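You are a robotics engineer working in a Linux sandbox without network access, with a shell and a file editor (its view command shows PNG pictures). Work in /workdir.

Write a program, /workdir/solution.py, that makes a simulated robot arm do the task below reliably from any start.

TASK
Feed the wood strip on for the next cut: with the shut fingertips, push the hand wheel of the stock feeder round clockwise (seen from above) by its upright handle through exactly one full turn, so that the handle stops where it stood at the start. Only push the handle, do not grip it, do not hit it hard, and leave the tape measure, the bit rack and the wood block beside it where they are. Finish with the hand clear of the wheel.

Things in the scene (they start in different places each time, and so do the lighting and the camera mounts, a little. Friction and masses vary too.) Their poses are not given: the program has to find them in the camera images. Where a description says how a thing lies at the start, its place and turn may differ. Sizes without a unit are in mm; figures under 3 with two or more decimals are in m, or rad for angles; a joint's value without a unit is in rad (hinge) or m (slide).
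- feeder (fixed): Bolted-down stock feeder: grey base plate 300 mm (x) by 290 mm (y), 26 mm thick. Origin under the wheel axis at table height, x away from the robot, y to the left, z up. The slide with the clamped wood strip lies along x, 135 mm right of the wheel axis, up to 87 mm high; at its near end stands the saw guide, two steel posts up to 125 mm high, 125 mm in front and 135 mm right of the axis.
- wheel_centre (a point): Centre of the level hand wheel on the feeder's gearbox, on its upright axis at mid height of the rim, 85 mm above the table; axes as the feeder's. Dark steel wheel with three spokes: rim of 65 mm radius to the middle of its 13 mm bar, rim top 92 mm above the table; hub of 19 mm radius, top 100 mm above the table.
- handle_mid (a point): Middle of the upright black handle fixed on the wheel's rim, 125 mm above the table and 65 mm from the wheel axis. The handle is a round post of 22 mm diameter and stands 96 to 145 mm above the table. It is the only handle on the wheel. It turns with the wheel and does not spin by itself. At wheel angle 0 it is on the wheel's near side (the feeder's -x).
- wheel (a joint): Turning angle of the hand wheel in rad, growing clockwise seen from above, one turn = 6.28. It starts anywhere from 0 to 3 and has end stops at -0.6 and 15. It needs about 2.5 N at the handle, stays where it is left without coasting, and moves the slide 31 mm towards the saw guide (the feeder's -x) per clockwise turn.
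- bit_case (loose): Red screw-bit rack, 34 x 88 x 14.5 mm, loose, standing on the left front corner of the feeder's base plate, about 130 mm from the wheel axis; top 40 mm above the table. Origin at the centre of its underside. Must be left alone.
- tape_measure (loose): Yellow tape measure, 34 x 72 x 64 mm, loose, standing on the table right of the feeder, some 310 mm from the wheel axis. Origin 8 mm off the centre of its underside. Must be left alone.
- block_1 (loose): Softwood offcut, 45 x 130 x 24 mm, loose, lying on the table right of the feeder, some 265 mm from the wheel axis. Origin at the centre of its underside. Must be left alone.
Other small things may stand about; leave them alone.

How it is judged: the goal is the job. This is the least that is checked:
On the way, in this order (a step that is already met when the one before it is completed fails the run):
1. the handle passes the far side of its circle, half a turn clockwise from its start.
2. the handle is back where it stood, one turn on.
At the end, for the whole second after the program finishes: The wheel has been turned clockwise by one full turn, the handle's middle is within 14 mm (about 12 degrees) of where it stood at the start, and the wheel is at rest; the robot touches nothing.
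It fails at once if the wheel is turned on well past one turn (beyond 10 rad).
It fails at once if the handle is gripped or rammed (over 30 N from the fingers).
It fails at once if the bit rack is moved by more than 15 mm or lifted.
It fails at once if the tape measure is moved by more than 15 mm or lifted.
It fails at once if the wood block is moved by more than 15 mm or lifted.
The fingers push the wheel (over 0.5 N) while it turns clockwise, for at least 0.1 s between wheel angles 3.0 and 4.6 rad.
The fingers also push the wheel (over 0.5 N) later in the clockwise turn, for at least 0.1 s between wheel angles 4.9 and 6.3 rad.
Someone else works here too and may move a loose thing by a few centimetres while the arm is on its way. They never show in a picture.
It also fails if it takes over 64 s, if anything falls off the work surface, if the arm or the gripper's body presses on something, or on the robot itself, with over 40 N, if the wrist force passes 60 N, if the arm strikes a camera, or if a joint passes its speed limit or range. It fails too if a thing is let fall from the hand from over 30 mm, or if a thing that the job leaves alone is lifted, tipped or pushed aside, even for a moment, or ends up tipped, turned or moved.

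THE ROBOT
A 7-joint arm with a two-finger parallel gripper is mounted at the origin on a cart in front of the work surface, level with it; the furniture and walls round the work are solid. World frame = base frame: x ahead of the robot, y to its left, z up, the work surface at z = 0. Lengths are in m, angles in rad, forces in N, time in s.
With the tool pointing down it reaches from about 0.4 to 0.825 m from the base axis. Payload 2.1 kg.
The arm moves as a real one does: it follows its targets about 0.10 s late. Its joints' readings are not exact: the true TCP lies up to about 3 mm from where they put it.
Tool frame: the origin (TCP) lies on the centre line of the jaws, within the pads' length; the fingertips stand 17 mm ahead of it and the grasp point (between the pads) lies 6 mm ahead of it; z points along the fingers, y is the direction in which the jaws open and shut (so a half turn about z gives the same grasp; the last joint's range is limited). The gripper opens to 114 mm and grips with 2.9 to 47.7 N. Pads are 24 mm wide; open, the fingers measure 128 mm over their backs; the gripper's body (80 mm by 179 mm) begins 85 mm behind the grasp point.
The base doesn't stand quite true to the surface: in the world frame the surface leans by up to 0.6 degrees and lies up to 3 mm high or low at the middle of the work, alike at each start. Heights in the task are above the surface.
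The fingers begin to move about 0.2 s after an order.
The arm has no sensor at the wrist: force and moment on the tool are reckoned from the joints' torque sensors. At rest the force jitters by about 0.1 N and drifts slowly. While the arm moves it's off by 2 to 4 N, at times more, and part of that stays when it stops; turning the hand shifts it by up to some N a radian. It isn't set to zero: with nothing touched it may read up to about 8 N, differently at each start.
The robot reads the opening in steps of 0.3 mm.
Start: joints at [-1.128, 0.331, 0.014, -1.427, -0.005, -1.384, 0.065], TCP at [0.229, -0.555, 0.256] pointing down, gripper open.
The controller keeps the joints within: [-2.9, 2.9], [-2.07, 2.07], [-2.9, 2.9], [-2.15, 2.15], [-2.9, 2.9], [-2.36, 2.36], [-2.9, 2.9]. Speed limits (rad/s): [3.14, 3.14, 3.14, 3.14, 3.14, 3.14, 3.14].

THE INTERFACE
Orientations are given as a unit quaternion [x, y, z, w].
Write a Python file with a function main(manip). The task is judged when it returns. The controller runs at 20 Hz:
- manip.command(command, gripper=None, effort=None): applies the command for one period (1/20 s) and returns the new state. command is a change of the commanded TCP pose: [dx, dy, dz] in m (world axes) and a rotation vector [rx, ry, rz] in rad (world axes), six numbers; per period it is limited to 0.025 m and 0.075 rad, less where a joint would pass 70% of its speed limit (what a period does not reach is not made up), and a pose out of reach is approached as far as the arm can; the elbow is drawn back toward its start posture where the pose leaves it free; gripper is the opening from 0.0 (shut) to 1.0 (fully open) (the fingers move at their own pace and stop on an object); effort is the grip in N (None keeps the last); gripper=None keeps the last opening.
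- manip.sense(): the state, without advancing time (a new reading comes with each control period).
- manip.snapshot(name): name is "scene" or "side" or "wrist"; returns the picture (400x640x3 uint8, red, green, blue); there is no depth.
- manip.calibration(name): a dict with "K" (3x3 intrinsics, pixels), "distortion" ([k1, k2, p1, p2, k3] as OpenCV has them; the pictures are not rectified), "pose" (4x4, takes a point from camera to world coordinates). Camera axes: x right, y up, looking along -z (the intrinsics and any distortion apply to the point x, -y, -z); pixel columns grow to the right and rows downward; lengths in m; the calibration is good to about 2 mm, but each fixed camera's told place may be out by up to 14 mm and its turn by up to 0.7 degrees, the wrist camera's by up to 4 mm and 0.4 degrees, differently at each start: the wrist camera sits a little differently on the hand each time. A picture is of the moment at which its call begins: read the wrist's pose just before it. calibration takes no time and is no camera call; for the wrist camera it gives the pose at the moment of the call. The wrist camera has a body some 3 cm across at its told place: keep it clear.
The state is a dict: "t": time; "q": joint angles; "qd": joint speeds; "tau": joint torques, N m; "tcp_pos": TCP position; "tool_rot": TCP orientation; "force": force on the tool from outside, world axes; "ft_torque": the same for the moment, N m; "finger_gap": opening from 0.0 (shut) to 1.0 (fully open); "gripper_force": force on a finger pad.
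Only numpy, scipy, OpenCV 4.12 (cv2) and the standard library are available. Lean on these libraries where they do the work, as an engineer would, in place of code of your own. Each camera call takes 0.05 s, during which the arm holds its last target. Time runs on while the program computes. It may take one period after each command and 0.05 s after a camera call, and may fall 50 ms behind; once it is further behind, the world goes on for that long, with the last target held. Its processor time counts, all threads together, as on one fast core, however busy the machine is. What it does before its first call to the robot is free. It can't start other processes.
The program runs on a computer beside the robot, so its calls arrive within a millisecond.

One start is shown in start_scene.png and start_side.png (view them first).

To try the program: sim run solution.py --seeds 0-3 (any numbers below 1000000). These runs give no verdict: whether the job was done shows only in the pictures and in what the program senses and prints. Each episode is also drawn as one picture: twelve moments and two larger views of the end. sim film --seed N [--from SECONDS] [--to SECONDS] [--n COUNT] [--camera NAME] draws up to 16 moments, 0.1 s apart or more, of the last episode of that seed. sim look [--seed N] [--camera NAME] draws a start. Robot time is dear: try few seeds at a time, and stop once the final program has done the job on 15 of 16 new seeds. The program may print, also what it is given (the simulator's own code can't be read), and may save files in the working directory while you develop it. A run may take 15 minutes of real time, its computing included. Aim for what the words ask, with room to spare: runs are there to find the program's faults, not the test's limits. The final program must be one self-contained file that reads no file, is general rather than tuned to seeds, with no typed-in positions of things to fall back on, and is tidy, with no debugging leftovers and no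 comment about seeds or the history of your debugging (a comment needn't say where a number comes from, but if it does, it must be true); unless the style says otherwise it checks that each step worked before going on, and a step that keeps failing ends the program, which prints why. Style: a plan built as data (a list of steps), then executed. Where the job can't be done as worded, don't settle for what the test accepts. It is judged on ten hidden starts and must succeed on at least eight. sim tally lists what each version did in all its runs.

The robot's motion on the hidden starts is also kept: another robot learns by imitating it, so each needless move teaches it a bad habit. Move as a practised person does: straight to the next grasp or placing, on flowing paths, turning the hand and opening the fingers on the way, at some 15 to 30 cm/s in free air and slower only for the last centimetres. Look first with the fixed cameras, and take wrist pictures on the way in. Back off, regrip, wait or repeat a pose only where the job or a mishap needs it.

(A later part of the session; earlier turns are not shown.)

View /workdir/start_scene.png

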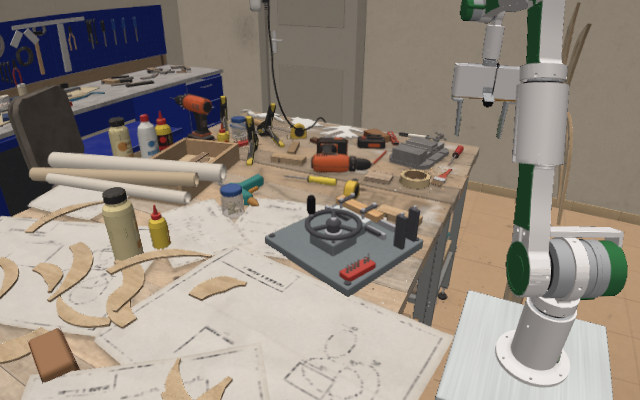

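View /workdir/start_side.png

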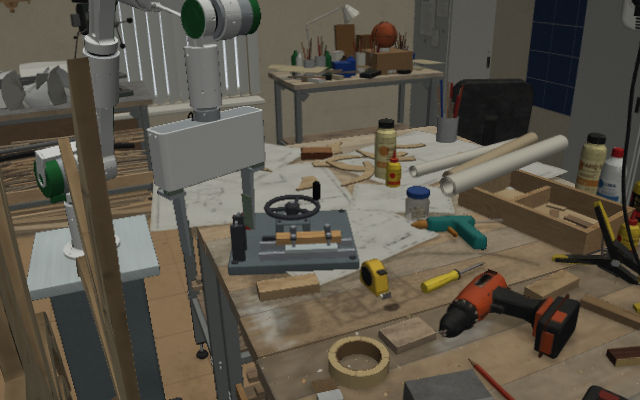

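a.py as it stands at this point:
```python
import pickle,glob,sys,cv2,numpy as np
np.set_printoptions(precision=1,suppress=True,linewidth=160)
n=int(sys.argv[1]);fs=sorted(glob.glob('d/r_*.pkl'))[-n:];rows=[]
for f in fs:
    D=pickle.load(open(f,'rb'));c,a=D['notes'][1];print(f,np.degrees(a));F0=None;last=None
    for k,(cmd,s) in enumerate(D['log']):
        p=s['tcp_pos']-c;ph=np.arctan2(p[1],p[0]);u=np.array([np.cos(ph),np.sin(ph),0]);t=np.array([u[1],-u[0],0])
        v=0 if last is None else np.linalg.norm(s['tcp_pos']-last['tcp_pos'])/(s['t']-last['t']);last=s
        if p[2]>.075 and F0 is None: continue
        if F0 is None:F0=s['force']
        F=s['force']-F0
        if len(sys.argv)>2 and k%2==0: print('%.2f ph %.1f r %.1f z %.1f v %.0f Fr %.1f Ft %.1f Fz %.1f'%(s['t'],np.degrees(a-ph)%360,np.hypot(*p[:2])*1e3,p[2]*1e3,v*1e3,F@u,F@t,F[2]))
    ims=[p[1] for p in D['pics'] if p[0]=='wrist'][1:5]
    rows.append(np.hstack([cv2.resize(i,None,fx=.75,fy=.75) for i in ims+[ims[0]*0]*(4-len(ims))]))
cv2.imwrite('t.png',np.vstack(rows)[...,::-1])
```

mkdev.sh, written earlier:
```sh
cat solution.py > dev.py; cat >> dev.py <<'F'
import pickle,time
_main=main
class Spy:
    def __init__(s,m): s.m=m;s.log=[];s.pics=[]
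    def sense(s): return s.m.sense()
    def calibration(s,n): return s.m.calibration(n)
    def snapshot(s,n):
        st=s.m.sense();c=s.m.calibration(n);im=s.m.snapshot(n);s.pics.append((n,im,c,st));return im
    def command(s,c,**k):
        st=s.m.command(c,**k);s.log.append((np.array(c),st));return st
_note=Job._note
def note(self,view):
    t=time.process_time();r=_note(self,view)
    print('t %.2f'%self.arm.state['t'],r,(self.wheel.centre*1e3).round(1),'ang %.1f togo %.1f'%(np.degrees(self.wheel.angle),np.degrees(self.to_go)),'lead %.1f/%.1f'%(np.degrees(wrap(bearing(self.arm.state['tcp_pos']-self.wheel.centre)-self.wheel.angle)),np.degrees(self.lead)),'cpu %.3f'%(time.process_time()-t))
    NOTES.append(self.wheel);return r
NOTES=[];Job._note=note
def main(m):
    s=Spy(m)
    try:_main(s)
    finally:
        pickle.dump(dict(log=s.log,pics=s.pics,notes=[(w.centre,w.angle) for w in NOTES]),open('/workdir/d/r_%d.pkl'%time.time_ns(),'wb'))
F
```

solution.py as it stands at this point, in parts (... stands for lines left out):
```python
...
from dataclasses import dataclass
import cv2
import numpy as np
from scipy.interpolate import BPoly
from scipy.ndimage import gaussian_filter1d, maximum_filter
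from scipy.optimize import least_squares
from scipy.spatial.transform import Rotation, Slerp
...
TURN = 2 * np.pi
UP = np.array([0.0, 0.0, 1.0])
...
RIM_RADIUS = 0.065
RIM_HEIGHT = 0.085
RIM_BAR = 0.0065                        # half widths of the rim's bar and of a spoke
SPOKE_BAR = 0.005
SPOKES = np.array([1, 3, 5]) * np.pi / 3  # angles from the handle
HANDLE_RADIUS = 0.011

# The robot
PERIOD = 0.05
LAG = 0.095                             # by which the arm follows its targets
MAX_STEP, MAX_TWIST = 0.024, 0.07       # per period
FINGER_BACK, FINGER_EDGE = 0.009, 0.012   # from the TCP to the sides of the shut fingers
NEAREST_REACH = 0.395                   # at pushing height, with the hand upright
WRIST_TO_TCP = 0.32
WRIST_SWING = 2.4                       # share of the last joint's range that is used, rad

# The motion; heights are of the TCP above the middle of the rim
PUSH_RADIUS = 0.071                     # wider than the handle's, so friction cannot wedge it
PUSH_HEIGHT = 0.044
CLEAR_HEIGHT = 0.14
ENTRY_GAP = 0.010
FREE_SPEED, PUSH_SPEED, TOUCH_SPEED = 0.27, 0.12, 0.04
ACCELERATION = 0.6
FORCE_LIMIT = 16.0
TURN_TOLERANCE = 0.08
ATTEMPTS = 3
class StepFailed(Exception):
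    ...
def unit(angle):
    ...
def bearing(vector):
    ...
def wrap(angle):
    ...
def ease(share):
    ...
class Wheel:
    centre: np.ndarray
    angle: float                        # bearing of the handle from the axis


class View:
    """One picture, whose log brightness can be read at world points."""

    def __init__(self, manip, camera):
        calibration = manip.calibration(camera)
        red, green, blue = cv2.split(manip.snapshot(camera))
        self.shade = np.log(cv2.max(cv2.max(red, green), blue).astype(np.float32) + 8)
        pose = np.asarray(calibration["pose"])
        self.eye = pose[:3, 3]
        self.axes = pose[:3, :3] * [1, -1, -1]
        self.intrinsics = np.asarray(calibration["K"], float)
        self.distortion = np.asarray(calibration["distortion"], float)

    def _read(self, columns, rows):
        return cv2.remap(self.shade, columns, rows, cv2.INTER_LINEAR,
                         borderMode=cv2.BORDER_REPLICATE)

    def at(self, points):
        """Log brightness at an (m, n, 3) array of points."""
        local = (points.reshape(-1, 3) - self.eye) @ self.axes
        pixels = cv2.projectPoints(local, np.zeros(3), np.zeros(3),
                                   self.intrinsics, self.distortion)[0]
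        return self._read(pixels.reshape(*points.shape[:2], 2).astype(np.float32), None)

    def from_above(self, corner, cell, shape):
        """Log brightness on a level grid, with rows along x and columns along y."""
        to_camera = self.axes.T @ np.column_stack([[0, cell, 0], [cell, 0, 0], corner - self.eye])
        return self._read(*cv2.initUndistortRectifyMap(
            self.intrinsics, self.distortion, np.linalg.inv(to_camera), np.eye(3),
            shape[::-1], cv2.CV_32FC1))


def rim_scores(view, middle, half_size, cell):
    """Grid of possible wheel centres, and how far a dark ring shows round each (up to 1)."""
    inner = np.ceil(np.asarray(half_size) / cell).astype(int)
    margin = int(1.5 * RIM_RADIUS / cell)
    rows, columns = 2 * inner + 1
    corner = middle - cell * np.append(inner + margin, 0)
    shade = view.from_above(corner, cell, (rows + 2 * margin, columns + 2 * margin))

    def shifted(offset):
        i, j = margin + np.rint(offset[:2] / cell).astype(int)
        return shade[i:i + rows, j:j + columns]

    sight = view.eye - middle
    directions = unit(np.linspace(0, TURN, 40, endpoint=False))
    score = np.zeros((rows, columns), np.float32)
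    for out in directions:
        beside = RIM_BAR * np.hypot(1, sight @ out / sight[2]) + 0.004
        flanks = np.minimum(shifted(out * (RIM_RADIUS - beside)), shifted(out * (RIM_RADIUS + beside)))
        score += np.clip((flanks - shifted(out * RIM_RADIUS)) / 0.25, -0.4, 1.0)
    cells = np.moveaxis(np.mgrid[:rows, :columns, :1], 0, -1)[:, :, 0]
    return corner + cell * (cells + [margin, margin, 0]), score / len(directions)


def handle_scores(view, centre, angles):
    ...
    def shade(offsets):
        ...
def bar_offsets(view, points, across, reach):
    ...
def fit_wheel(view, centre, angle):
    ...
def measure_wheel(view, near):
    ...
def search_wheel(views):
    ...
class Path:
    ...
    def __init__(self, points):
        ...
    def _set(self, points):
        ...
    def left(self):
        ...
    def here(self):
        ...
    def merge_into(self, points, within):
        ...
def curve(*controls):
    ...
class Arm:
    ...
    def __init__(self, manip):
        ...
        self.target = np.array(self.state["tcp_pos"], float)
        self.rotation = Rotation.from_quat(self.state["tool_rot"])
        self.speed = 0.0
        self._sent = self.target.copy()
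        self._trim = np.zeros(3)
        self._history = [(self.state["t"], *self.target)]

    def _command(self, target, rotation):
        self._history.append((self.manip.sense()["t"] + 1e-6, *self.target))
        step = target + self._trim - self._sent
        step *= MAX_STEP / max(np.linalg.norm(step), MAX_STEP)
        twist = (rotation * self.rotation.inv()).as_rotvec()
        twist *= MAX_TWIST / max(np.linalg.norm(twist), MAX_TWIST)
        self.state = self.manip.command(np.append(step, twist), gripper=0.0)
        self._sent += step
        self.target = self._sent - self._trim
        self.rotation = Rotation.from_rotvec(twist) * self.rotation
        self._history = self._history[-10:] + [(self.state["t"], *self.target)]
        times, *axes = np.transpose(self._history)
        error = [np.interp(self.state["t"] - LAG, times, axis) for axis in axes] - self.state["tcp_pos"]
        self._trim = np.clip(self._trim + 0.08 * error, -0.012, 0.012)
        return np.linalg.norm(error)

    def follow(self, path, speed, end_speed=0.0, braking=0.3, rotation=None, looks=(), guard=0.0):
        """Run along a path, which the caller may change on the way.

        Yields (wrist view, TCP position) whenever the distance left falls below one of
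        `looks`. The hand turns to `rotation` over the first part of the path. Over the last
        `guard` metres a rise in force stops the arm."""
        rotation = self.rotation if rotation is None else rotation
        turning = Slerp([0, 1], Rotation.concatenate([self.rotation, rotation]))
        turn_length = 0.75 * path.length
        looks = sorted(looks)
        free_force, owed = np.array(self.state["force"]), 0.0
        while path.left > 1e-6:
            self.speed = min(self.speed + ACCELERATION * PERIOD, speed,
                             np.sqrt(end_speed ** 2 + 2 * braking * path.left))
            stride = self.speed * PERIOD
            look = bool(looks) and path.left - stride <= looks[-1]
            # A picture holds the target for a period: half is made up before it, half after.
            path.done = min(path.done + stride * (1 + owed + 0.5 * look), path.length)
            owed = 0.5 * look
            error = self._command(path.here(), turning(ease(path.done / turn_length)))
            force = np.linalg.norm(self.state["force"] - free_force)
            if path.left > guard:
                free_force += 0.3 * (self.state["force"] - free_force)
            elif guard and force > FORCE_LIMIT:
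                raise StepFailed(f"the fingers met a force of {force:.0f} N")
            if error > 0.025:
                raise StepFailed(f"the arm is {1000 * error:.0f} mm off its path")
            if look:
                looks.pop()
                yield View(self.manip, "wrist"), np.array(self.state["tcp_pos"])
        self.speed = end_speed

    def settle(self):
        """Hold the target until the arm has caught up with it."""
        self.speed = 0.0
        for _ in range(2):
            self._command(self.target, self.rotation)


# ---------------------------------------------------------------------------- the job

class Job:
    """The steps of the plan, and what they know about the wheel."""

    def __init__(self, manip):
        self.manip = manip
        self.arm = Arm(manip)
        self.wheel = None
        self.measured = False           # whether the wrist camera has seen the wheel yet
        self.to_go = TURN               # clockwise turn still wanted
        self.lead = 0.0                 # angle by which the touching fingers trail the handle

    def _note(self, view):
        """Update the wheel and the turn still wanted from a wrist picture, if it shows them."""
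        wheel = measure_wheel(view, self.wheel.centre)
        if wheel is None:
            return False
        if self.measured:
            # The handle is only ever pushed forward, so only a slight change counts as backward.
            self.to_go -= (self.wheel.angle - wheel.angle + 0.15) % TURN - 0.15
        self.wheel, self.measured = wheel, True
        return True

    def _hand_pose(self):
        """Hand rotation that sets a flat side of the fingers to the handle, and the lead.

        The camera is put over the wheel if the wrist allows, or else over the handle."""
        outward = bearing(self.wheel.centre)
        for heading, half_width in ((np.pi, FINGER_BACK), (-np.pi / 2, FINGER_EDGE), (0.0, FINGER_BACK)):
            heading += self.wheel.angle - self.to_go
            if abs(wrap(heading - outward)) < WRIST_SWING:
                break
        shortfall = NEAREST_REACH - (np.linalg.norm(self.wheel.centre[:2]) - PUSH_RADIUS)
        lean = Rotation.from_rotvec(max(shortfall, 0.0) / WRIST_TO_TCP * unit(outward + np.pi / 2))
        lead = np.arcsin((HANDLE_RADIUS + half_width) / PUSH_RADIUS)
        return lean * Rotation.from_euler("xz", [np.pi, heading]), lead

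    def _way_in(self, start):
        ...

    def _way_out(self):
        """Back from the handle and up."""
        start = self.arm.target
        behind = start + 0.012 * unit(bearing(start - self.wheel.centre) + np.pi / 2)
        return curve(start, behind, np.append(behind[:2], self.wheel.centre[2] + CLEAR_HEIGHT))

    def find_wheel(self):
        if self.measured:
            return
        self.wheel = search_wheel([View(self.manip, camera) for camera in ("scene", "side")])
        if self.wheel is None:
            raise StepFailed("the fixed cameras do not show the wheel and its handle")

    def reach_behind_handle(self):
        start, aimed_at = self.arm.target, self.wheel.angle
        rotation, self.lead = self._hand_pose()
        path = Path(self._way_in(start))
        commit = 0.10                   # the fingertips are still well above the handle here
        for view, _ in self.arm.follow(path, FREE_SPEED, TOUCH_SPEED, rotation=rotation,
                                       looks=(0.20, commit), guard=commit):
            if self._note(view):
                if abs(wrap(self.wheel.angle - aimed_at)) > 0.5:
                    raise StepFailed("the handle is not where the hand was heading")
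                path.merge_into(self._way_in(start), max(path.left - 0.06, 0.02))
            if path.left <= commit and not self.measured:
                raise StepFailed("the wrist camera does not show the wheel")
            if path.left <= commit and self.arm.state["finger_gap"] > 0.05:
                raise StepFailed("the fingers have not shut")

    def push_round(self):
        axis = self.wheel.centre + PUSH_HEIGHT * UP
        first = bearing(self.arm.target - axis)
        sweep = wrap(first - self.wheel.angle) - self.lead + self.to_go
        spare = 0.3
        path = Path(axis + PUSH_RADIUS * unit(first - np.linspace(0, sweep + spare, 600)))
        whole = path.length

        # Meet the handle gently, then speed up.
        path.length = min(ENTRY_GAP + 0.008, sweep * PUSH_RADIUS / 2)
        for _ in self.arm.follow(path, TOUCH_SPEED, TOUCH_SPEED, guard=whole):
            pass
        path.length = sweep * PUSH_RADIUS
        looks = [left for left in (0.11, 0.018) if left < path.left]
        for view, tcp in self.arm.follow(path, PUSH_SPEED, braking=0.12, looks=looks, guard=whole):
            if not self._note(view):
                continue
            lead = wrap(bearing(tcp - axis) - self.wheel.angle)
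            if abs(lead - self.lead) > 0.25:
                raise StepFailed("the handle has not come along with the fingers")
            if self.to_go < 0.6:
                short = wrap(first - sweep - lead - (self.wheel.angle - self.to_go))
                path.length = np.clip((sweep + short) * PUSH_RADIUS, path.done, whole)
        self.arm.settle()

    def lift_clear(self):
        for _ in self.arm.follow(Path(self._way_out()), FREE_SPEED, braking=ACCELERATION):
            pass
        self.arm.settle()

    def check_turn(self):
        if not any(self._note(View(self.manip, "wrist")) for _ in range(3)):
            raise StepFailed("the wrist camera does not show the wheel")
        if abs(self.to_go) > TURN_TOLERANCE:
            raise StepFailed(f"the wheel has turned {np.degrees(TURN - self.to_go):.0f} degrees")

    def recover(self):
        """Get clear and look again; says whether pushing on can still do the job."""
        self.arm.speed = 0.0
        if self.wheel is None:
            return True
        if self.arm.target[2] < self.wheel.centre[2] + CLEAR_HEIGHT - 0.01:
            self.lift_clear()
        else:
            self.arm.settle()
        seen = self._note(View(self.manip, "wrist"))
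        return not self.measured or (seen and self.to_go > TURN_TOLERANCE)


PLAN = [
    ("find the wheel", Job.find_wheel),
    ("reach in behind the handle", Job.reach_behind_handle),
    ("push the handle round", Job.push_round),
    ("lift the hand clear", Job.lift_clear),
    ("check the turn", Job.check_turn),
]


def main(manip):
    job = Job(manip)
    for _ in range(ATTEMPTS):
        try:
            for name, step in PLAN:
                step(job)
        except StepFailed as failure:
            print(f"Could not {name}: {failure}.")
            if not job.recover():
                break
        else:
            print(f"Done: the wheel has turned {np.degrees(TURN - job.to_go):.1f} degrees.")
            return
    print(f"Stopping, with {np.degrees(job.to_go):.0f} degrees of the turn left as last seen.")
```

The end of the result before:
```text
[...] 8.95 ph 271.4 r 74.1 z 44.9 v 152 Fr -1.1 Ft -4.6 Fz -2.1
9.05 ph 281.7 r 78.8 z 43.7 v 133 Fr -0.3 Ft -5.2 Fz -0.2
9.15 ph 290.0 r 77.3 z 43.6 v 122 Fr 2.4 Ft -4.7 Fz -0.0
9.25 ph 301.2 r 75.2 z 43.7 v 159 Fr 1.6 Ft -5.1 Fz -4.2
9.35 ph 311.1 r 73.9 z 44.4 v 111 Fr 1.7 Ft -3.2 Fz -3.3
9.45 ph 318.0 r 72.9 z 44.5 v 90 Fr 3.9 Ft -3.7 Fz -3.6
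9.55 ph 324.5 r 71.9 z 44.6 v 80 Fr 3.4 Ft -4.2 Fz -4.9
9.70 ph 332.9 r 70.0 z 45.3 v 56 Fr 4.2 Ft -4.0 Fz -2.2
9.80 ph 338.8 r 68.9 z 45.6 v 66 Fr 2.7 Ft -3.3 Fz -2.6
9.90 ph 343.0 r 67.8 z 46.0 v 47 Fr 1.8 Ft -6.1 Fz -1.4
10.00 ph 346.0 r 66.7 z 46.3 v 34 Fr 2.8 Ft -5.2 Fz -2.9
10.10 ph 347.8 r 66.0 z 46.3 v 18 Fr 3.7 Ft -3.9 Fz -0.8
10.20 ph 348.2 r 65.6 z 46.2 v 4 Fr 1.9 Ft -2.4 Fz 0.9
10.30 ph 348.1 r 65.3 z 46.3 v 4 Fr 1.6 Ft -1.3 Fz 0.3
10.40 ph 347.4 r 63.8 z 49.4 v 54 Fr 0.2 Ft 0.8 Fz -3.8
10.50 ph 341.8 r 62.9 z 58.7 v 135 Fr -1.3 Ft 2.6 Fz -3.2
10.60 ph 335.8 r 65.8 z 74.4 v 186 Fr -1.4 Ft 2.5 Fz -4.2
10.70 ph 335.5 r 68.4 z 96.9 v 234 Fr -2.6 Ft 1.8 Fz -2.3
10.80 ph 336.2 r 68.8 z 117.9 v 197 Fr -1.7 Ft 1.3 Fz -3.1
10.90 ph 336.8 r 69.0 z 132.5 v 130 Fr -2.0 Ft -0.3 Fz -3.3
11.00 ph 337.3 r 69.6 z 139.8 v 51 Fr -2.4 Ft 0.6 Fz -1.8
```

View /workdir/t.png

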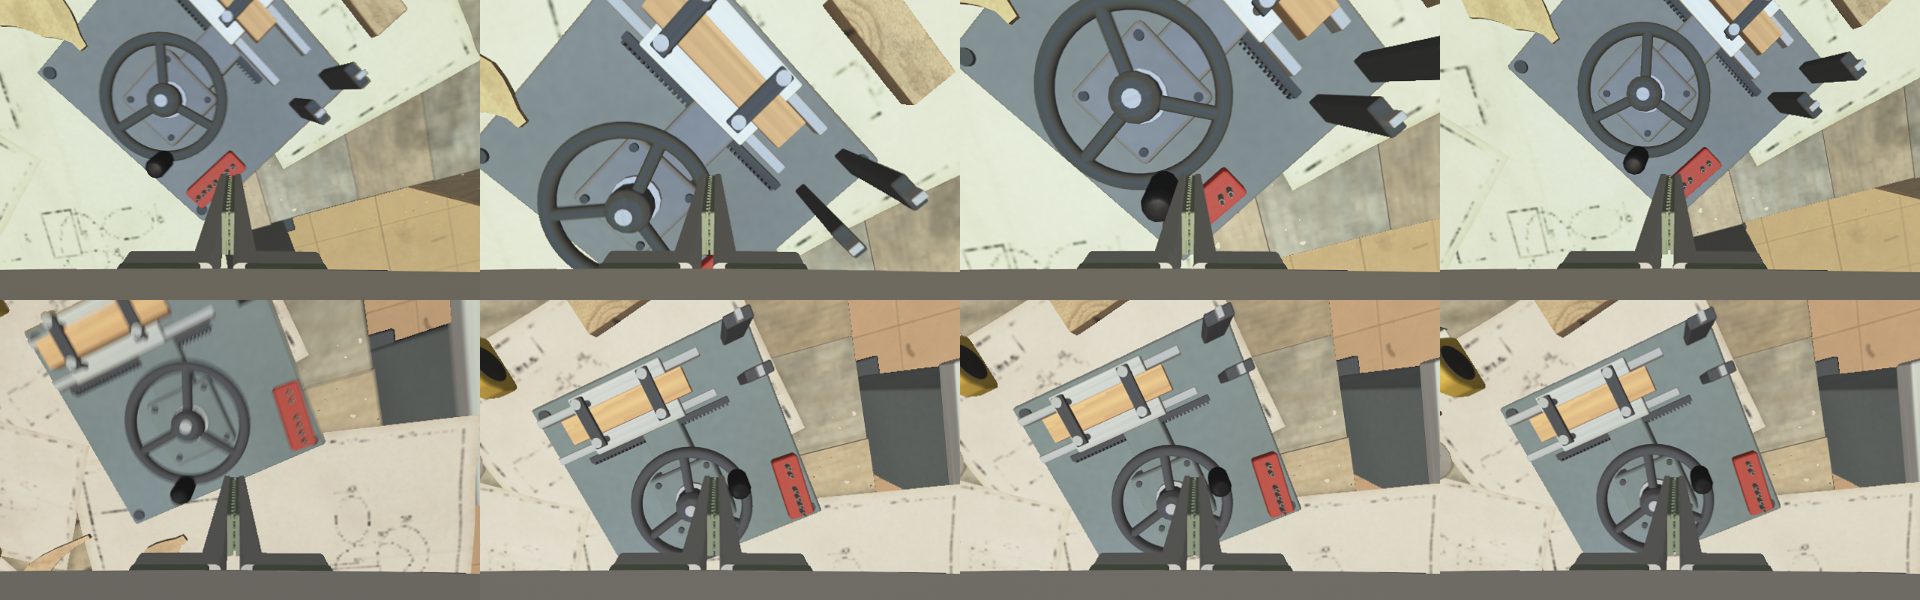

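```bash
cd /workdir; cat > t6.py <<'E'
import pickle,glob,cv2,numpy as np
from scipy.spatial.transform import Rotation as R
o=[]
def pr(c,s,P):
    W=s['tcp_pos']+R.from_quat(s['tool_rot']).apply(P);T=c['pose'];l=(W-T[:3,3])@T[:3,:3]*[1,-1,-1]
    return cv2.projectPoints(l,np.zeros(3),np.zeros(3),c['K'],c['distortion'])[0][:,0]
def crop(im,c,s,g,x0,x1):
    z=4;b=cv2.resize(im[215:350,x0:x1],None,fx=z,fy=z,interpolation=cv2.INTER_CUBIC)
    for u in pr(c,s,[[x,y,zz] for x in(-.012,.012) for y in(-g,g) for zz in(.017,-.01)]):
        cv2.circle(b,tuple(((u-[x0,215]+.5)*z).astype(int)),2,(255,0,0),-1)
    return b
for f in sorted(glob.glob('d/p_*.pkl'))[:6]:
    D=pickle.load(open(f,'rb'));im,c=D['wrist'];print(c['K'][[0,0,1],[0,2,2]],c['distortion'][0])
    o.append(np.hstack([crop(im,c,D['s'],.057,140,220),crop(im,c,D['s'],.057,410,490)]))
A=np.vstack([np.hstack(o[:3]),np.hstack(o[3:])]);o=[]
for f in sorted(glob.glob('d/q_*.pkl')):
    D=pickle.load(open(f,'rb'));im,c,s=D['w'][0];o.append(crop(im,c,s,.007,250,370))
cv2.imwrite('t.png',np.vstack([A,np.hstack(o)])[...,::-1])
E
python3 t6.py
```

View /workdir/t.png

```text
[361.9788332  313.82831095 203.51693399] 0.026840259283079523
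[361.9788332  313.82831095 203.51693399] 0.026840259283079523
[361.9788332  313.82831095 203.51693399] 0.026840259283079523
[361.9788332  313.82831095 203.51693399] 0.026840259283079523
[361.9788332  313.82831095 203.51693399] 0.026840259283079523
[361.9788332  313.82831095 203.51693399] 0.026840259283079523
```

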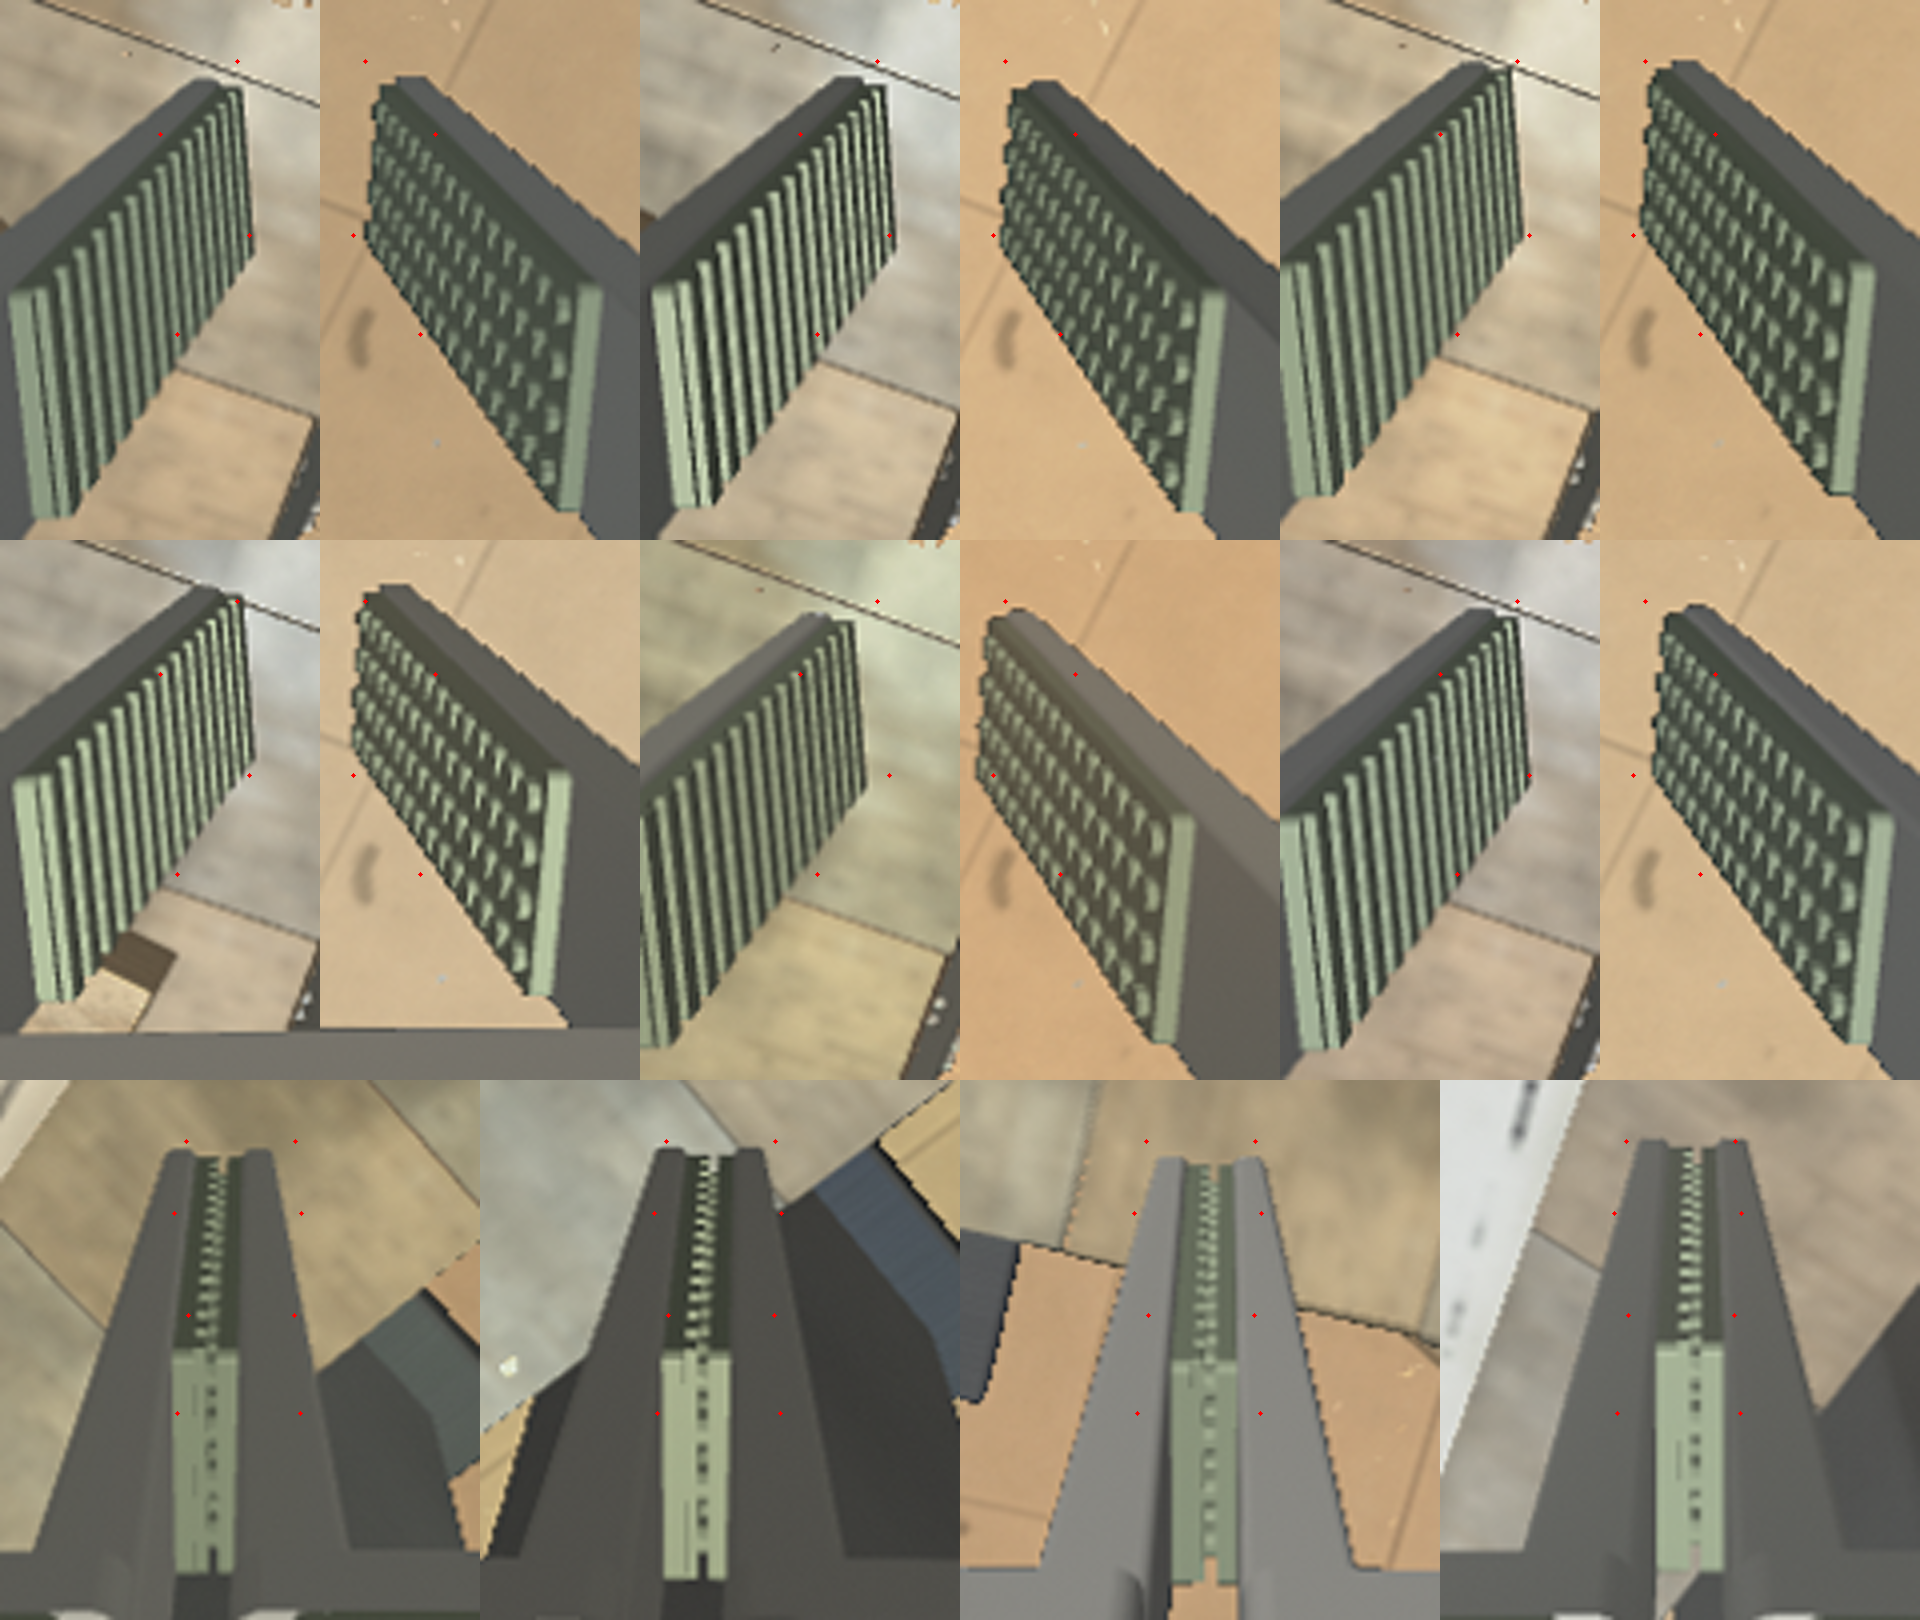

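```bash
cd /workdir; cat > ed.py <<'E'
s=open('solution.py').read()
def rep(a,b):
    global s
    assert s.count(a)==1,(s.count(a),a); s=s.replace(a,b)
def between(a,b,new):
    global s
    i=s.index(a);j=s.index(b,i);s=s[:i]+new+s[j:]
rep('''    def __init__(self, manip, camera):
''','''    def __init__(self, manip, camera, mount_error=(0.0, 0.0, 0.0)):
''')
rep('''        self.eye = pose[:3, 3]
        self.axes = pose[:3, :3] * [1, -1, -1]
''','''        self.axes = pose[:3, :3] * [1, -1, -1]
        self.eye = pose[:3, 3] + self.axes @ mount_error
''')
between('    def at(self','    def from_above','''    def pixels(self, points):
        local = (points.reshape(-1, 3) - self.eye) @ self.axes
        pixels = cv2.projectPoints(local, np.zeros(3), np.zeros(3),
                                   self.intrinsics, self.distortion)[0]
        return pixels.reshape(*points.shape[:-1], 2).astype(np.float32)

    def at(self, points):
        """Log brightness at an (m, n, 3) array of points."""
        return self._read(self.pixels(points), None)

''')
rep('''def rim_scores(''','''def wrist_mount_error(view, state):
    """Sideways error of the wrist camera's told place, from the outline of the fingertips."""
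    tool = Rotation.from_quat(state["tool_rot"])
    half_gap = state["finger_gap"] * FULL_OPENING / 2
    mask = np.zeros(view.shade.shape, np.float32)
    for side in (-1, 1):
        corners = [(x, side * (half_gap + y), z) for z, width, thickness in FINGER_SECTIONS
                   for x in (-width / 2, width / 2) for y in (0.0, thickness)]
        outline = cv2.convexHull(view.pixels(state["tcp_pos"] + tool.apply(corners)))
        cv2.fillConvexPoly(mask, np.rint(16 * outline).astype(np.int32), 1.0, shift=4)
    edges = cv2.GaussianBlur(mask, (0, 0), 1.0) - cv2.GaussianBlur(mask, (0, 0), 2.5)
    left, top, width, _ = cv2.boundingRect(mask.astype(np.uint8))
    search, border, tip_rows = 14, 8, 60
    left, top, width = left - border, top - border, width + 2 * border
    template = edges[top:top + tip_rows, left:left + width]
    window = view.shade[top - search:top + tip_rows + search, left - search:left + width + search]
    _, match, _, place = cv2.minMaxLoc(cv2.matchTemplate(-window, template, cv2.TM_CCOEFF_NORMED))
    shift = np.array(place) - search
    if match < 0.1 or np.abs(shift).max() == search:
        return np.zeros(3)
    depth = (state["tcp_pos"] - view.eye) @ view.axes[:, 2]
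    return np.append(-shift * depth / view.intrinsics[0, 0], 0.0)


def rim_scores(''')
rep('''FINGER_BACK, FINGER_EDGE = 0.009, 0.012   # from the TCP to the sides of the shut fingers
''','''FULL_OPENING = 0.114
FINGER_SECTIONS = ((0.017, 0.021, 0.0065), (-0.033, 0.023, 0.011))  # tool z, width, thickness
FINGER_BACK, FINGER_EDGE = 0.009, 0.012   # from the TCP to the sides of the shut fingers
''')
rep('PUSH_RADIUS = 0.071 ','PUSH_RADIUS = 0.076 ')
rep('def _command(self, target, rotation):','def _command(self, target, rotation, touching):')
rep('''        self._trim = np.clip(''','''        if not touching:
            self._trim = np.clip(''')
between('    def follow(','        rotation = self.rotation if','''    def follow(self, path, speed, end_speed=0.0, braking=0.3, rotation=None, looks=(),
               guard=0.0, touching=False):
        """Run along a path, which the caller may change on the way.

        Yields whenever the distance left falls below one of `looks`, for the caller to take a
        picture. The hand turns to `rotation` over the first part of the path. Over the last
        `guard` metres a rise in force stops the arm. While `touching` it is left to give way."""
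''')
rep('turning(ease(path.done / turn_length)))','turning(ease(path.done / turn_length)), touching)')
rep('yield View(self.manip, "wrist"), np.array(self.state["tcp_pos"])','yield')
rep('self._command(self.target, self.rotation)','self._command(self.target, self.rotation, touching=True)')
between('class Job:','    def _hand_pose','''class Job:
    """The steps of the plan, and what they know about the wheel."""

    def __init__(self, manip):
        self.manip = manip
        self.arm = Arm(manip)
        self.mount_error = wrist_mount_error(View(manip, "wrist"), self.arm.state)
        self.wheel = None
        self.start_angle = None         # of the handle, fixed once the fingers come down to it
        self.turned = 0.0               # clockwise, as last seen
        self.swept = 0.0                # the furthest the fingers can have turned the wheel
        self.lead = 0.0                 # angle by which the touching fingers trail the handle

    @property
    def to_go(self):
        return TURN - self.turned

    def _look(self):
        """Update the wheel and its turn from a wrist picture; says whether it showed them."""
        wheel = measure_wheel(View(self.manip, "wrist", self.mount_error), self.wheel.centre)
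        if wheel is None:
            return False
        self.wheel = wheel
        if self.start_angle is not None:
            bound = self.swept + 0.35
            self.turned = bound - (bound - (self.start_angle - wheel.angle)) % TURN
        return True

''')
between('    def find_wheel','PLAN = [','''    def find_wheel(self):
        if self.wheel is None:
            self.wheel = search_wheel([View(self.manip, camera) for camera in ("scene", "side")])
        if self.wheel is None:
            raise StepFailed("the fixed cameras do not show the wheel and its handle")

    def reach_behind_handle(self):
        start, aimed_at = self.arm.target, self.wheel.angle
        rotation, self.lead = self._hand_pose()
        path = Path(self._way_in(start))
        commit = 0.10                   # the fingertips are still well above the handle here
        on_course = False
        for _ in self.arm.follow(path, FREE_SPEED, TOUCH_SPEED, rotation=rotation,
                                 looks=(0.19, commit), guard=commit):
            last_look = path.left < commit + 0.02
            if self._look():
                on_course = abs(wrap(self.wheel.angle - aimed_at)) < 0.5
                if on_course:
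                    path.merge_into(self._way_in(start), max(path.left - 0.05, 0.02))
            if last_look and not on_course:
                raise StepFailed("the wrist camera does not show the handle where it was expected")
            if last_look and self.arm.state["finger_gap"] > 0.05:
                raise StepFailed("the fingers have not shut")
            if last_look and not self.swept:
                self.start_angle = self.wheel.angle

    def push_round(self):
        axis = self.wheel.centre + PUSH_HEIGHT * UP
        first = bearing(self.arm.target - axis)
        before_touch = wrap(first - self.wheel.angle) - self.lead - self.turned
        sweep, spare = before_touch + TURN, 0.3
        path = Path(axis + PUSH_RADIUS * unit(first - np.linspace(0, sweep + spare, 600)))
        whole = path.length
        try:
            # Meet the handle gently, then speed up.
            path.length = min(ENTRY_GAP + 0.004, sweep * PUSH_RADIUS / 2)
            for _ in self.arm.follow(path, TOUCH_SPEED, TOUCH_SPEED, guard=whole, touching=True):
                pass
            path.length = sweep * PUSH_RADIUS
            looks = [left for left in (0.045, 0.008) if left < path.left]
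            for _ in self.arm.follow(path, PUSH_SPEED, braking=0.12, looks=looks,
                                     guard=whole, touching=True):
                self.swept = path.done / PUSH_RADIUS - before_touch
                fingers = bearing(self.arm.state["tcp_pos"] - axis)
                under_way = wrap(bearing(self.arm.due() - axis) - first + path.done / PUSH_RADIUS)
                if not self._look():
                    continue
                if abs(wrap(fingers - self.wheel.angle) - self.lead) > 0.3:
                    raise StepFailed("the handle has not come along with the fingers")
                if self.to_go < 0.4:
                    still = max(self.to_go - under_way, 0.0) * PUSH_RADIUS
                    path.length = min(path.done + still, whole)
        finally:
            self.swept = path.done / PUSH_RADIUS - before_touch
        self.arm.settle()

    def lift_clear(self):
        for _ in self.arm.follow(Path(self._way_out()), FREE_SPEED, braking=ACCELERATION):
            pass
        self.arm.settle()

    def check_turn(self):
        if not any(self._look() for _ in range(3)):
            raise StepFailed("the wrist camera does not show the wheel")
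        if abs(self.to_go) > TURN_TOLERANCE:
            raise StepFailed(f"the wheel has turned {np.degrees(self.turned):.0f} degrees")

    def recover(self):
        """Get clear and look again; says whether another attempt can still do the job."""
        if self.wheel is None:
            return True
        self.arm.speed = 0.0
        if self.arm.target[2] < self.wheel.centre[2] + CLEAR_HEIGHT - 0.01:
            self.lift_clear()
        else:
            self.arm.settle()
        seen = self._look()
        return not self.swept or (seen and self.to_go > TURN_TOLERANCE)


''')
between('        times, *axes = np.tr','        if not touching','''        error = self.due() - self.state["tcp_pos"]
''')
rep('''    def _command(self''','''    def due(self):
        """Where the TCP should be by now, given the arm's lag."""
        times, *axes = np.transpose(self._history)
        return np.array([np.interp(self.state["t"] - LAG, times, axis) for axis in axes])

    def _command(self''')
rep('np.degrees(TURN - job.to_go)','np.degrees(job.turned)')
open('solution.py','w').write(s)
E
python3 ed.py
sed -i 's/_note=Job._note/_note=Job._look/; s/def note(self,view)/def note(self)/; s/_note(self,view)/_note(self)/; s/Job._note=note/Job._look=note/; s/time.process_time()-t))/time.process_time()-t),(self.mount_error*1e3).round(1))/' mkdev.sh
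cat > t7.py <<'E'
import re
src=open('solution.py').read().replace("    shift = np.array(place) - search\n","    shift = np.array(place) - search; print(round(match,2),shift,end=' ')\n")
exec(src)
import pickle,glob,time
class M:
    def __init__(s,im,c):s.i=im;s.c=c
    def calibration(s,n):return s.c
    def snapshot(s,n):return s.i
for f in sorted(glob.glob('d/p_*.pkl')):
    D=pickle.load(open(f,'rb'));t=time.time();print((wrist_mount_error(View(M(*D['wrist']),''),D['s'])*1e3).round(1),time.time()-t)
E
python3 t7.py;  sh mkdev.sh; sim run dev.py --seeds 8,11; python3 a.py 2 v
```

```text
0.19 [2 4] [-1.  -1.9  0. ] 0.019805431365966797
0.18 [2 5] [-1.  -2.4  0. ] 0.01344752311706543
0.19 [ 1 -1] [-0.5  0.5  0. ] 0.011537313461303711
0.2 [ 1 -3] [-0.5  1.4  0. ] 0.012939453125
0.18 [-5  3] [ 2.4 -1.4  0. ] 0.01104736328125
0.17 [4 1] [-1.9 -0.5  0. ] 0.011055707931518555
0.22 [ 2 -7] [-1.   3.3  0. ] 0.011915206909179688
0.18 [-2  0] [1. 0. 0.] 0.013431310653686523
seed 8: ran (10.45 s)
  peaks (forces smoothed over 0.04 s; joint_speed as a share of its limit): {'wrist_N': 9.82, 'joint_speed': 0.27}
  printed:
    t 2.05 True [502.9  -7.9  84.5] ang 164.6 togo 360.0 lead 67.9/15.3 cpu 0.034 [ 1. -1.  0.]
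    t 2.40 True [503.1  -7.8  85. ] ang 164.6 togo 360.0 lead 51.1/15.3 cpu 0.023 [ 1. -1.  0.]
    t 7.05 True [502.7  -7.9  85.2] ang -144.3 togo 51.1 lead 4.3/15.3 cpu 0.027 [ 1. -1.  0.]
    t 7.50 True [503.   -8.2  86.3] ang -176.4 togo 19.0 lead 9.1/15.3 cpu 0.043 [ 1. -1.  0.]
    t 8.95 True [502.9  -8.7  86.2] ang 156.9 togo -7.7 lead 21.6/15.3 cpu 0.020 [ 1. -1.  0.]
    Could not check the turn: the wheel has turned 368 degrees.
    t 9.10 True [503.   -8.7  86.1] ang 156.9 togo -7.6 lead 22.8/15.3 cpu 0.020 [ 1. -1.  0.]
    Stopping, with -8 degrees of the turn left as last seen.
seed 11: ran (10.35 s)
  peaks (forces smoothed over 0.04 s; joint_speed as a share of its limit): {'wrist_N': 6.03, 'joint_speed': 0.34}
  printed:
    t 2.25 True [529.8 -80.6  82.6] ang 74.7 togo 360.0 lead 126.3/15.3 cpu 0.021 [-1.4 -2.4  0. ]
    t 2.60 True [531.1 -80.4  81.2] ang 74.8 togo 360.0 lead 63.7/15.3 cpu 0.028 [-1.4 -2.4  0. ]
    t 7.25 True [531.  -81.5  82.4] ang 116.0 togo 41.2 lead 12.1/15.3 cpu 0.026 [-1.4 -2.4  0. ]
    t 7.70 True [530.9 -82.2  82.4] ang 85.3 togo 10.4 lead 13.7/15.3 cpu 0.030 [-1.4 -2.4  0. ]
    t 9.00 True [530.1 -82.5  82.7] ang 73.4 togo -1.4 lead 23.2/15.3 cpu 0.021 [-1.4 -2.4  0. ]
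    Done: the wheel has turned 361.4 degrees.
seed 8 drawn, picture: /workdir/pics/film_16_8.png
seed 11 drawn, picture: /workdir/pics/film_16_11.png
2 run
d/r_1799216112008330284.pkl 164.5927123217979
2.90 ph 331.7 r 75.6 z 61.8 v 131 Fr -1.6 Ft 0.3 Fz -0.4
3.00 ph 333.3 r 75.8 z 51.0 v 103 Fr -2.5 Ft -1.6 Fz -0.2
3.10 ph 335.4 r 76.5 z 44.6 v 56 Fr -1.1 Ft 0.8 Fz 1.2
3.20 ph 337.7 r 76.5 z 43.2 v 34 Fr -1.8 Ft 0.7 Fz 1.4
3.30 ph 340.6 r 76.6 z 42.8 v 40 Fr -2.8 Ft -1.0 Fz -0.7
3.40 ph 343.6 r 77.0 z 42.3 v 41 Fr -0.5 Ft -0.9 Fz 0.3
3.50 ph 344.9 r 77.3 z 41.9 v 3 Fr -2.0 Ft -1.4 Fz 1.0
3.60 ph 348.5 r 77.9 z 41.5 v 89 Fr -3.0 Ft -4.8 Fz -0.3
3.70 ph 358.0 r 76.4 z 41.6 v 125 Fr -3.8 Ft -2.7 Fz -0.2
3.80 ph 8.4 r 74.7 z 41.7 v 143 Fr -4.4 Ft -2.5 Fz -0.5
3.90 ph 18.5 r 76.3 z 41.6 v 133 Fr 0.8 Ft -1.8 Fz -0.4
4.00 ph 29.0 r 76.7 z 41.5 v 143 Fr -2.6 Ft -3.8 Fz -0.4
4.10 ph 39.6 r 79.6 z 41.3 v 141 Fr 1.3 Ft -1.4 Fz -0.9
4.20 ph 48.5 r 79.1 z 41.4 v 122 Fr 1.9 Ft -2.8 Fz -1.1
4.30 ph 57.2 r 77.8 z 41.5 v 122 Fr 0.3 Ft -0.8 Fz -0.5
4.40 ph 66.1 r 76.3 z 41.5 v 121 Fr 1.2 Ft -2.1 Fz -1.7
4.50 ph 75.4 r 74.9 z 41.7 v 125 Fr -0.5 Ft -2.2 Fz -1.8
4.60 ph 85.3 r 75.5 z 42.3 v 128 Fr -0.2 Ft -3.7 Fz -0.4
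4.70 ph 94.9 r 79.7 z 43.1 v 137 Fr 4.7 Ft -1.2 Fz 0.2
4.80 ph 102.6 r 80.4 z 43.1 v 111 Fr 4.6 Ft -3.6 Fz 0.3
4.90 ph 111.6 r 79.2 z 43.0 v 132 Fr 3.4 Ft -1.5 Fz 1.3
5.00 ph 121.4 r 78.2 z 42.9 v 136 Fr 4.2 Ft -4.7 Fz 1.2
5.10 ph 131.4 r 77.2 z 42.9 v 137 Fr 3.2 Ft -3.1 Fz 1.0
5.20 ph 141.2 r 76.4 z 42.7 v 127 Fr 3.2 Ft -4.6 Fz 1.0
5.30 ph 150.4 r 75.6 z 42.6 v 123 Fr 2.7 Ft -3.7 Fz -0.2
5.40 ph 159.6 r 74.9 z 42.5 v 120 Fr 0.8 Ft -4.9 Fz 1.6
5.50 ph 168.8 r 74.1 z 42.4 v 120 Fr 1.5 Ft -7.4 Fz 0.8
5.60 ph 177.7 r 74.2 z 42.2 v 113 Fr -1.7 Ft -5.7 Fz -0.8
5.70 ph 186.2 r 77.1 z 41.7 v 120 Fr -0.7 Ft -5.3 Fz -1.9
5.80 ph 194.9 r 80.1 z 41.8 v 130 Fr 1.6 Ft -6.9 Fz -1.5
5.90 ph 204.5 r 79.4 z 41.9 v 131 Fr 0.8 Ft -5.9 Fz 0.1
6.00 ph 213.6 r 79.0 z 42.3 v 126 Fr 1.5 Ft -3.5 Fz -0.1
6.10 ph 222.6 r 79.0 z 42.5 v 123 Fr 2.0 Ft -5.9 Fz 0.5
6.20 ph 231.3 r 78.7 z 42.7 v 117 Fr 0.1 Ft -7.2 Fz -1.5
6.30 ph 240.0 r 77.8 z 42.6 v 118 Fr -2.4 Ft -6.8 Fz 1.5
6.40 ph 248.9 r 78.4 z 42.7 v 125 Fr -0.5 Ft -6.4 Fz -0.4
6.50 ph 257.9 r 79.7 z 42.8 v 123 Fr -0.3 Ft -6.7 Fz -0.8
6.60 ph 266.8 r 80.6 z 42.7 v 128 Fr 0.0 Ft -5.3 Fz -1.8
6.70 ph 276.1 r 83.8 z 42.3 v 147 Fr -0.6 Ft -3.1 Fz -0.8
6.80 ph 284.4 r 85.5 z 42.1 v 94 Fr -0.2 Ft -3.2 Fz -1.6
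6.90 ph 291.6 r 85.4 z 42.3 v 152 Fr 1.0 Ft -5.6 Fz -1.0
7.00 ph 301.0 r 85.4 z 42.4 v 128 Fr 3.4 Ft -3.1 Fz 1.1
7.15 ph 312.6 r 85.5 z 42.3 v 117 Fr 5.2 Ft -3.3 Fz 3.1
7.25 ph 318.7 r 85.5 z 42.3 v 111 Fr 4.3 Ft -4.3 Fz 1.6
7.35 ph 324.6 r 85.3 z 42.3 v 83 Fr 6.5 Ft -4.6 Fz 5.1
7.45 ph 329.6 r 85.1 z 42.3 v 70 Fr 4.7 Ft -3.4 Fz 5.2
7.60 ph 335.8 r 84.6 z 42.1 v 60 Fr 4.8 Ft -1.5 Fz 5.8
7.70 ph 339.9 r 84.2 z 42.1 v 75 Fr 6.7 Ft -1.9 Fz 5.4
7.80 ph 344.2 r 83.8 z 42.0 v 59 Fr 6.2 Ft -3.0 Fz 6.8
7.90 ph 347.7 r 83.3 z 42.0 v 48 Fr 3.5 Ft -2.8 Fz 4.5
8.00 ph 350.3 r 83.1 z 42.0 v 35 Fr 2.5 Ft -2.5 Fz 4.1
8.10 ph 352.9 r 82.6 z 41.8 v 43 Fr 4.9 Ft -2.8 Fz 5.4
8.20 ph 353.7 r 82.4 z 41.7 v 4 Fr 4.0 Ft -2.9 Fz 3.3
8.30 ph 353.2 r 81.4 z 43.6 v 39 Fr 1.8 Ft -1.6 Fz -3.4
8.40 ph 351.1 r 75.9 z 55.7 v 164 Fr -1.8 Ft 1.3 Fz -1.5
8.50 ph 349.3 r 72.9 z 73.7 v 193 Fr -1.5 Ft 0.6 Fz -3.1
8.60 ph 347.7 r 73.0 z 96.2 v 233 Fr -1.4 Ft 1.2 Fz -0.7
8.70 ph 346.6 r 73.2 z 117.2 v 198 Fr -2.3 Ft 1.2 Fz -0.9
8.80 ph 346.0 r 73.8 z 132.1 v 132 Fr -1.6 Ft 1.6 Fz -0.3
8.90 ph 345.5 r 75.4 z 139.5 v 55 Fr -2.0 Ft 3.4 Fz -2.6
9.05 ph 344.6 r 77.4 z 140.5 v 15 Fr -3.8 Ft 1.1 Fz -2.3
d/r_1799216113178666575.pkl 74.82107433857219
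3.10 ph 331.9 r 77.1 z 63.4 v 136 Fr -0.8 Ft -0.8 Fz 0.3
3.20 ph 333.4 r 76.1 z 51.9 v 109 Fr -0.8 Ft -0.7 Fz 1.1
3.30 ph 334.6 r 75.2 z 43.9 v 74 Fr -1.3 Ft -0.5 Fz -0.5
3.40 ph 335.4 r 74.6 z 41.5 v 25 Fr 0.6 Ft 0.3 Fz -0.9
3.50 ph 341.0 r 74.0 z 42.0 v 74 Fr 0.6 Ft -0.8 Fz -1.4
3.60 ph 344.5 r 74.2 z 42.4 v 21 Fr -3.0 Ft -0.6 Fz -0.4
3.70 ph 345.9 r 74.0 z 42.2 v 31 Fr 1.2 Ft -5.2 Fz 1.7
3.80 ph 353.7 r 72.8 z 42.2 v 110 Fr 0.2 Ft -3.2 Fz 1.4
3.90 ph 3.5 r 71.1 z 42.1 v 126 Fr -1.5 Ft -5.4 Fz 0.3
4.00 ph 13.3 r 69.7 z 41.9 v 118 Fr -1.6 Ft -4.1 Fz 1.1
4.10 ph 23.6 r 72.3 z 41.8 v 138 Fr -1.3 Ft -2.5 Fz 0.1
4.20 ph 31.8 r 81.3 z 42.9 v 148 Fr 1.8 Ft -1.8 Fz -1.5
4.30 ph 38.1 r 81.1 z 43.1 v 100 Fr 1.6 Ft -2.9 Fz -1.1
4.40 ph 47.8 r 80.4 z 43.0 v 143 Fr 3.5 Ft -4.1 Fz -0.5
4.50 ph 57.6 r 79.6 z 43.0 v 135 Fr 4.4 Ft -3.9 Fz -1.4
4.60 ph 67.5 r 78.5 z 42.9 v 139 Fr 3.5 Ft -3.3 Fz -1.3
4.70 ph 77.9 r 77.1 z 42.8 v 141 Fr 6.3 Ft -4.0 Fz -1.6
4.80 ph 88.0 r 75.7 z 42.6 v 133 Fr 1.6 Ft -5.0 Fz -0.1
4.90 ph 97.4 r 75.5 z 42.6 v 124 Fr -1.5 Ft -4.5 Fz -1.5
5.00 ph 106.1 r 79.2 z 42.2 v 115 Fr 2.0 Ft -2.6 Fz -0.3
5.10 ph 114.7 r 78.9 z 41.9 v 120 Fr 1.2 Ft -2.8 Fz -0.5
5.20 ph 123.4 r 78.3 z 41.9 v 121 Fr 1.8 Ft -3.8 Fz -0.6
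5.30 ph 132.2 r 78.0 z 42.1 v 119 Fr -0.3 Ft -3.6 Fz -1.2
5.40 ph 140.9 r 77.9 z 42.3 v 118 Fr 0.1 Ft -5.3 Fz -0.7
5.50 ph 149.7 r 77.8 z 42.5 v 119 Fr 0.1 Ft -4.7 Fz -1.3
5.60 ph 158.3 r 77.7 z 42.7 v 117 Fr 0.7 Ft -5.4 Fz -0.9
5.70 ph 167.1 r 77.7 z 42.9 v 119 Fr -0.6 Ft -5.6 Fz -2.0
5.80 ph 175.7 r 78.3 z 43.1 v 118 Fr -1.2 Ft -5.5 Fz -1.1
5.90 ph 184.4 r 78.7 z 43.2 v 119 Fr -1.2 Ft -6.1 Fz 0.5
6.00 ph 193.3 r 80.8 z 43.1 v 129 Fr -1.6 Ft -4.2 Fz 0.5
6.10 ph 201.8 r 85.0 z 42.8 v 130 Fr 2.7 Ft -2.0 Fz -0.2
6.20 ph 208.8 r 86.9 z 42.8 v 101 Fr 3.3 Ft -4.4 Fz -0.6
6.30 ph 218.8 r 85.7 z 42.8 v 156 Fr 4.4 Ft -4.2 Fz 0.3
6.40 ph 227.3 r 84.5 z 42.8 v 123 Fr 4.4 Ft -5.4 Fz 2.8
6.50 ph 236.1 r 83.0 z 42.8 v 130 Fr 4.5 Ft -2.7 Fz 2.1
6.60 ph 245.2 r 81.0 z 42.7 v 134 Fr 4.1 Ft -3.6 Fz 3.1
6.70 ph 255.1 r 78.5 z 42.6 v 141 Fr 3.1 Ft -4.7 Fz -0.7
6.80 ph 265.1 r 76.0 z 42.6 v 135 Fr 1.4 Ft -5.1 Fz -0.3
6.90 ph 275.0 r 77.5 z 42.2 v 138 Fr -0.6 Ft -2.1 Fz -0.6
7.00 ph 283.8 r 78.9 z 41.6 v 131 Fr 2.3 Ft -4.0 Fz 0.6
7.10 ph 293.1 r 78.6 z 41.6 v 120 Fr 1.0 Ft -5.0 Fz -1.2
7.20 ph 301.8 r 77.2 z 41.8 v 120 Fr 1.8 Ft -4.3 Fz -1.5
7.35 ph 315.1 r 76.1 z 42.2 v 120 Fr -1.8 Ft -1.6 Fz -2.2
7.45 ph 321.8 r 76.0 z 42.4 v 101 Fr 0.9 Ft -3.8 Fz -0.7
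7.55 ph 328.1 r 75.2 z 42.4 v 78 Fr -1.3 Ft -4.4 Fz 0.9
7.65 ph 333.2 r 74.6 z 42.4 v 65 Fr -1.4 Ft -2.7 Fz 0.8
7.80 ph 339.6 r 74.2 z 42.5 v 54 Fr -3.4 Ft -1.9 Fz -2.7
7.90 ph 342.5 r 74.0 z 42.5 v 49 Fr -1.3 Ft -3.3 Fz -1.1
8.00 ph 344.7 r 73.8 z 42.5 v 24 Fr -2.5 Ft -4.3 Fz -0.7
8.10 ph 345.8 r 73.7 z 42.5 v 9 Fr -1.8 Ft -2.9 Fz -0.3
8.20 ph 345.8 r 73.7 z 42.5 v 0 Fr -2.2 Ft -2.7 Fz -0.5
8.30 ph 346.0 r 75.2 z 43.4 v 27 Fr -3.0 Ft 0.1 Fz -1.5
8.40 ph 344.9 r 80.6 z 50.5 v 106 Fr -1.2 Ft 1.3 Fz -1.7
8.50 ph 338.9 r 79.3 z 63.7 v 178 Fr -1.3 Ft 1.7 Fz -3.6
8.60 ph 337.1 r 77.0 z 84.1 v 221 Fr -1.1 Ft 0.9 Fz -2.5
8.70 ph 336.8 r 76.0 z 107.1 v 226 Fr -0.6 Ft -0.4 Fz -1.4
8.80 ph 336.9 r 76.4 z 125.4 v 166 Fr 0.2 Ft 1.0 Fz -1.4
8.90 ph 337.1 r 77.3 z 136.8 v 97 Fr -0.8 Ft 0.7 Fz -1.4
9.00 ph 337.2 r 76.9 z 140.2 v 21 Fr -1.1 Ft -0.4 Fz -1.5
```

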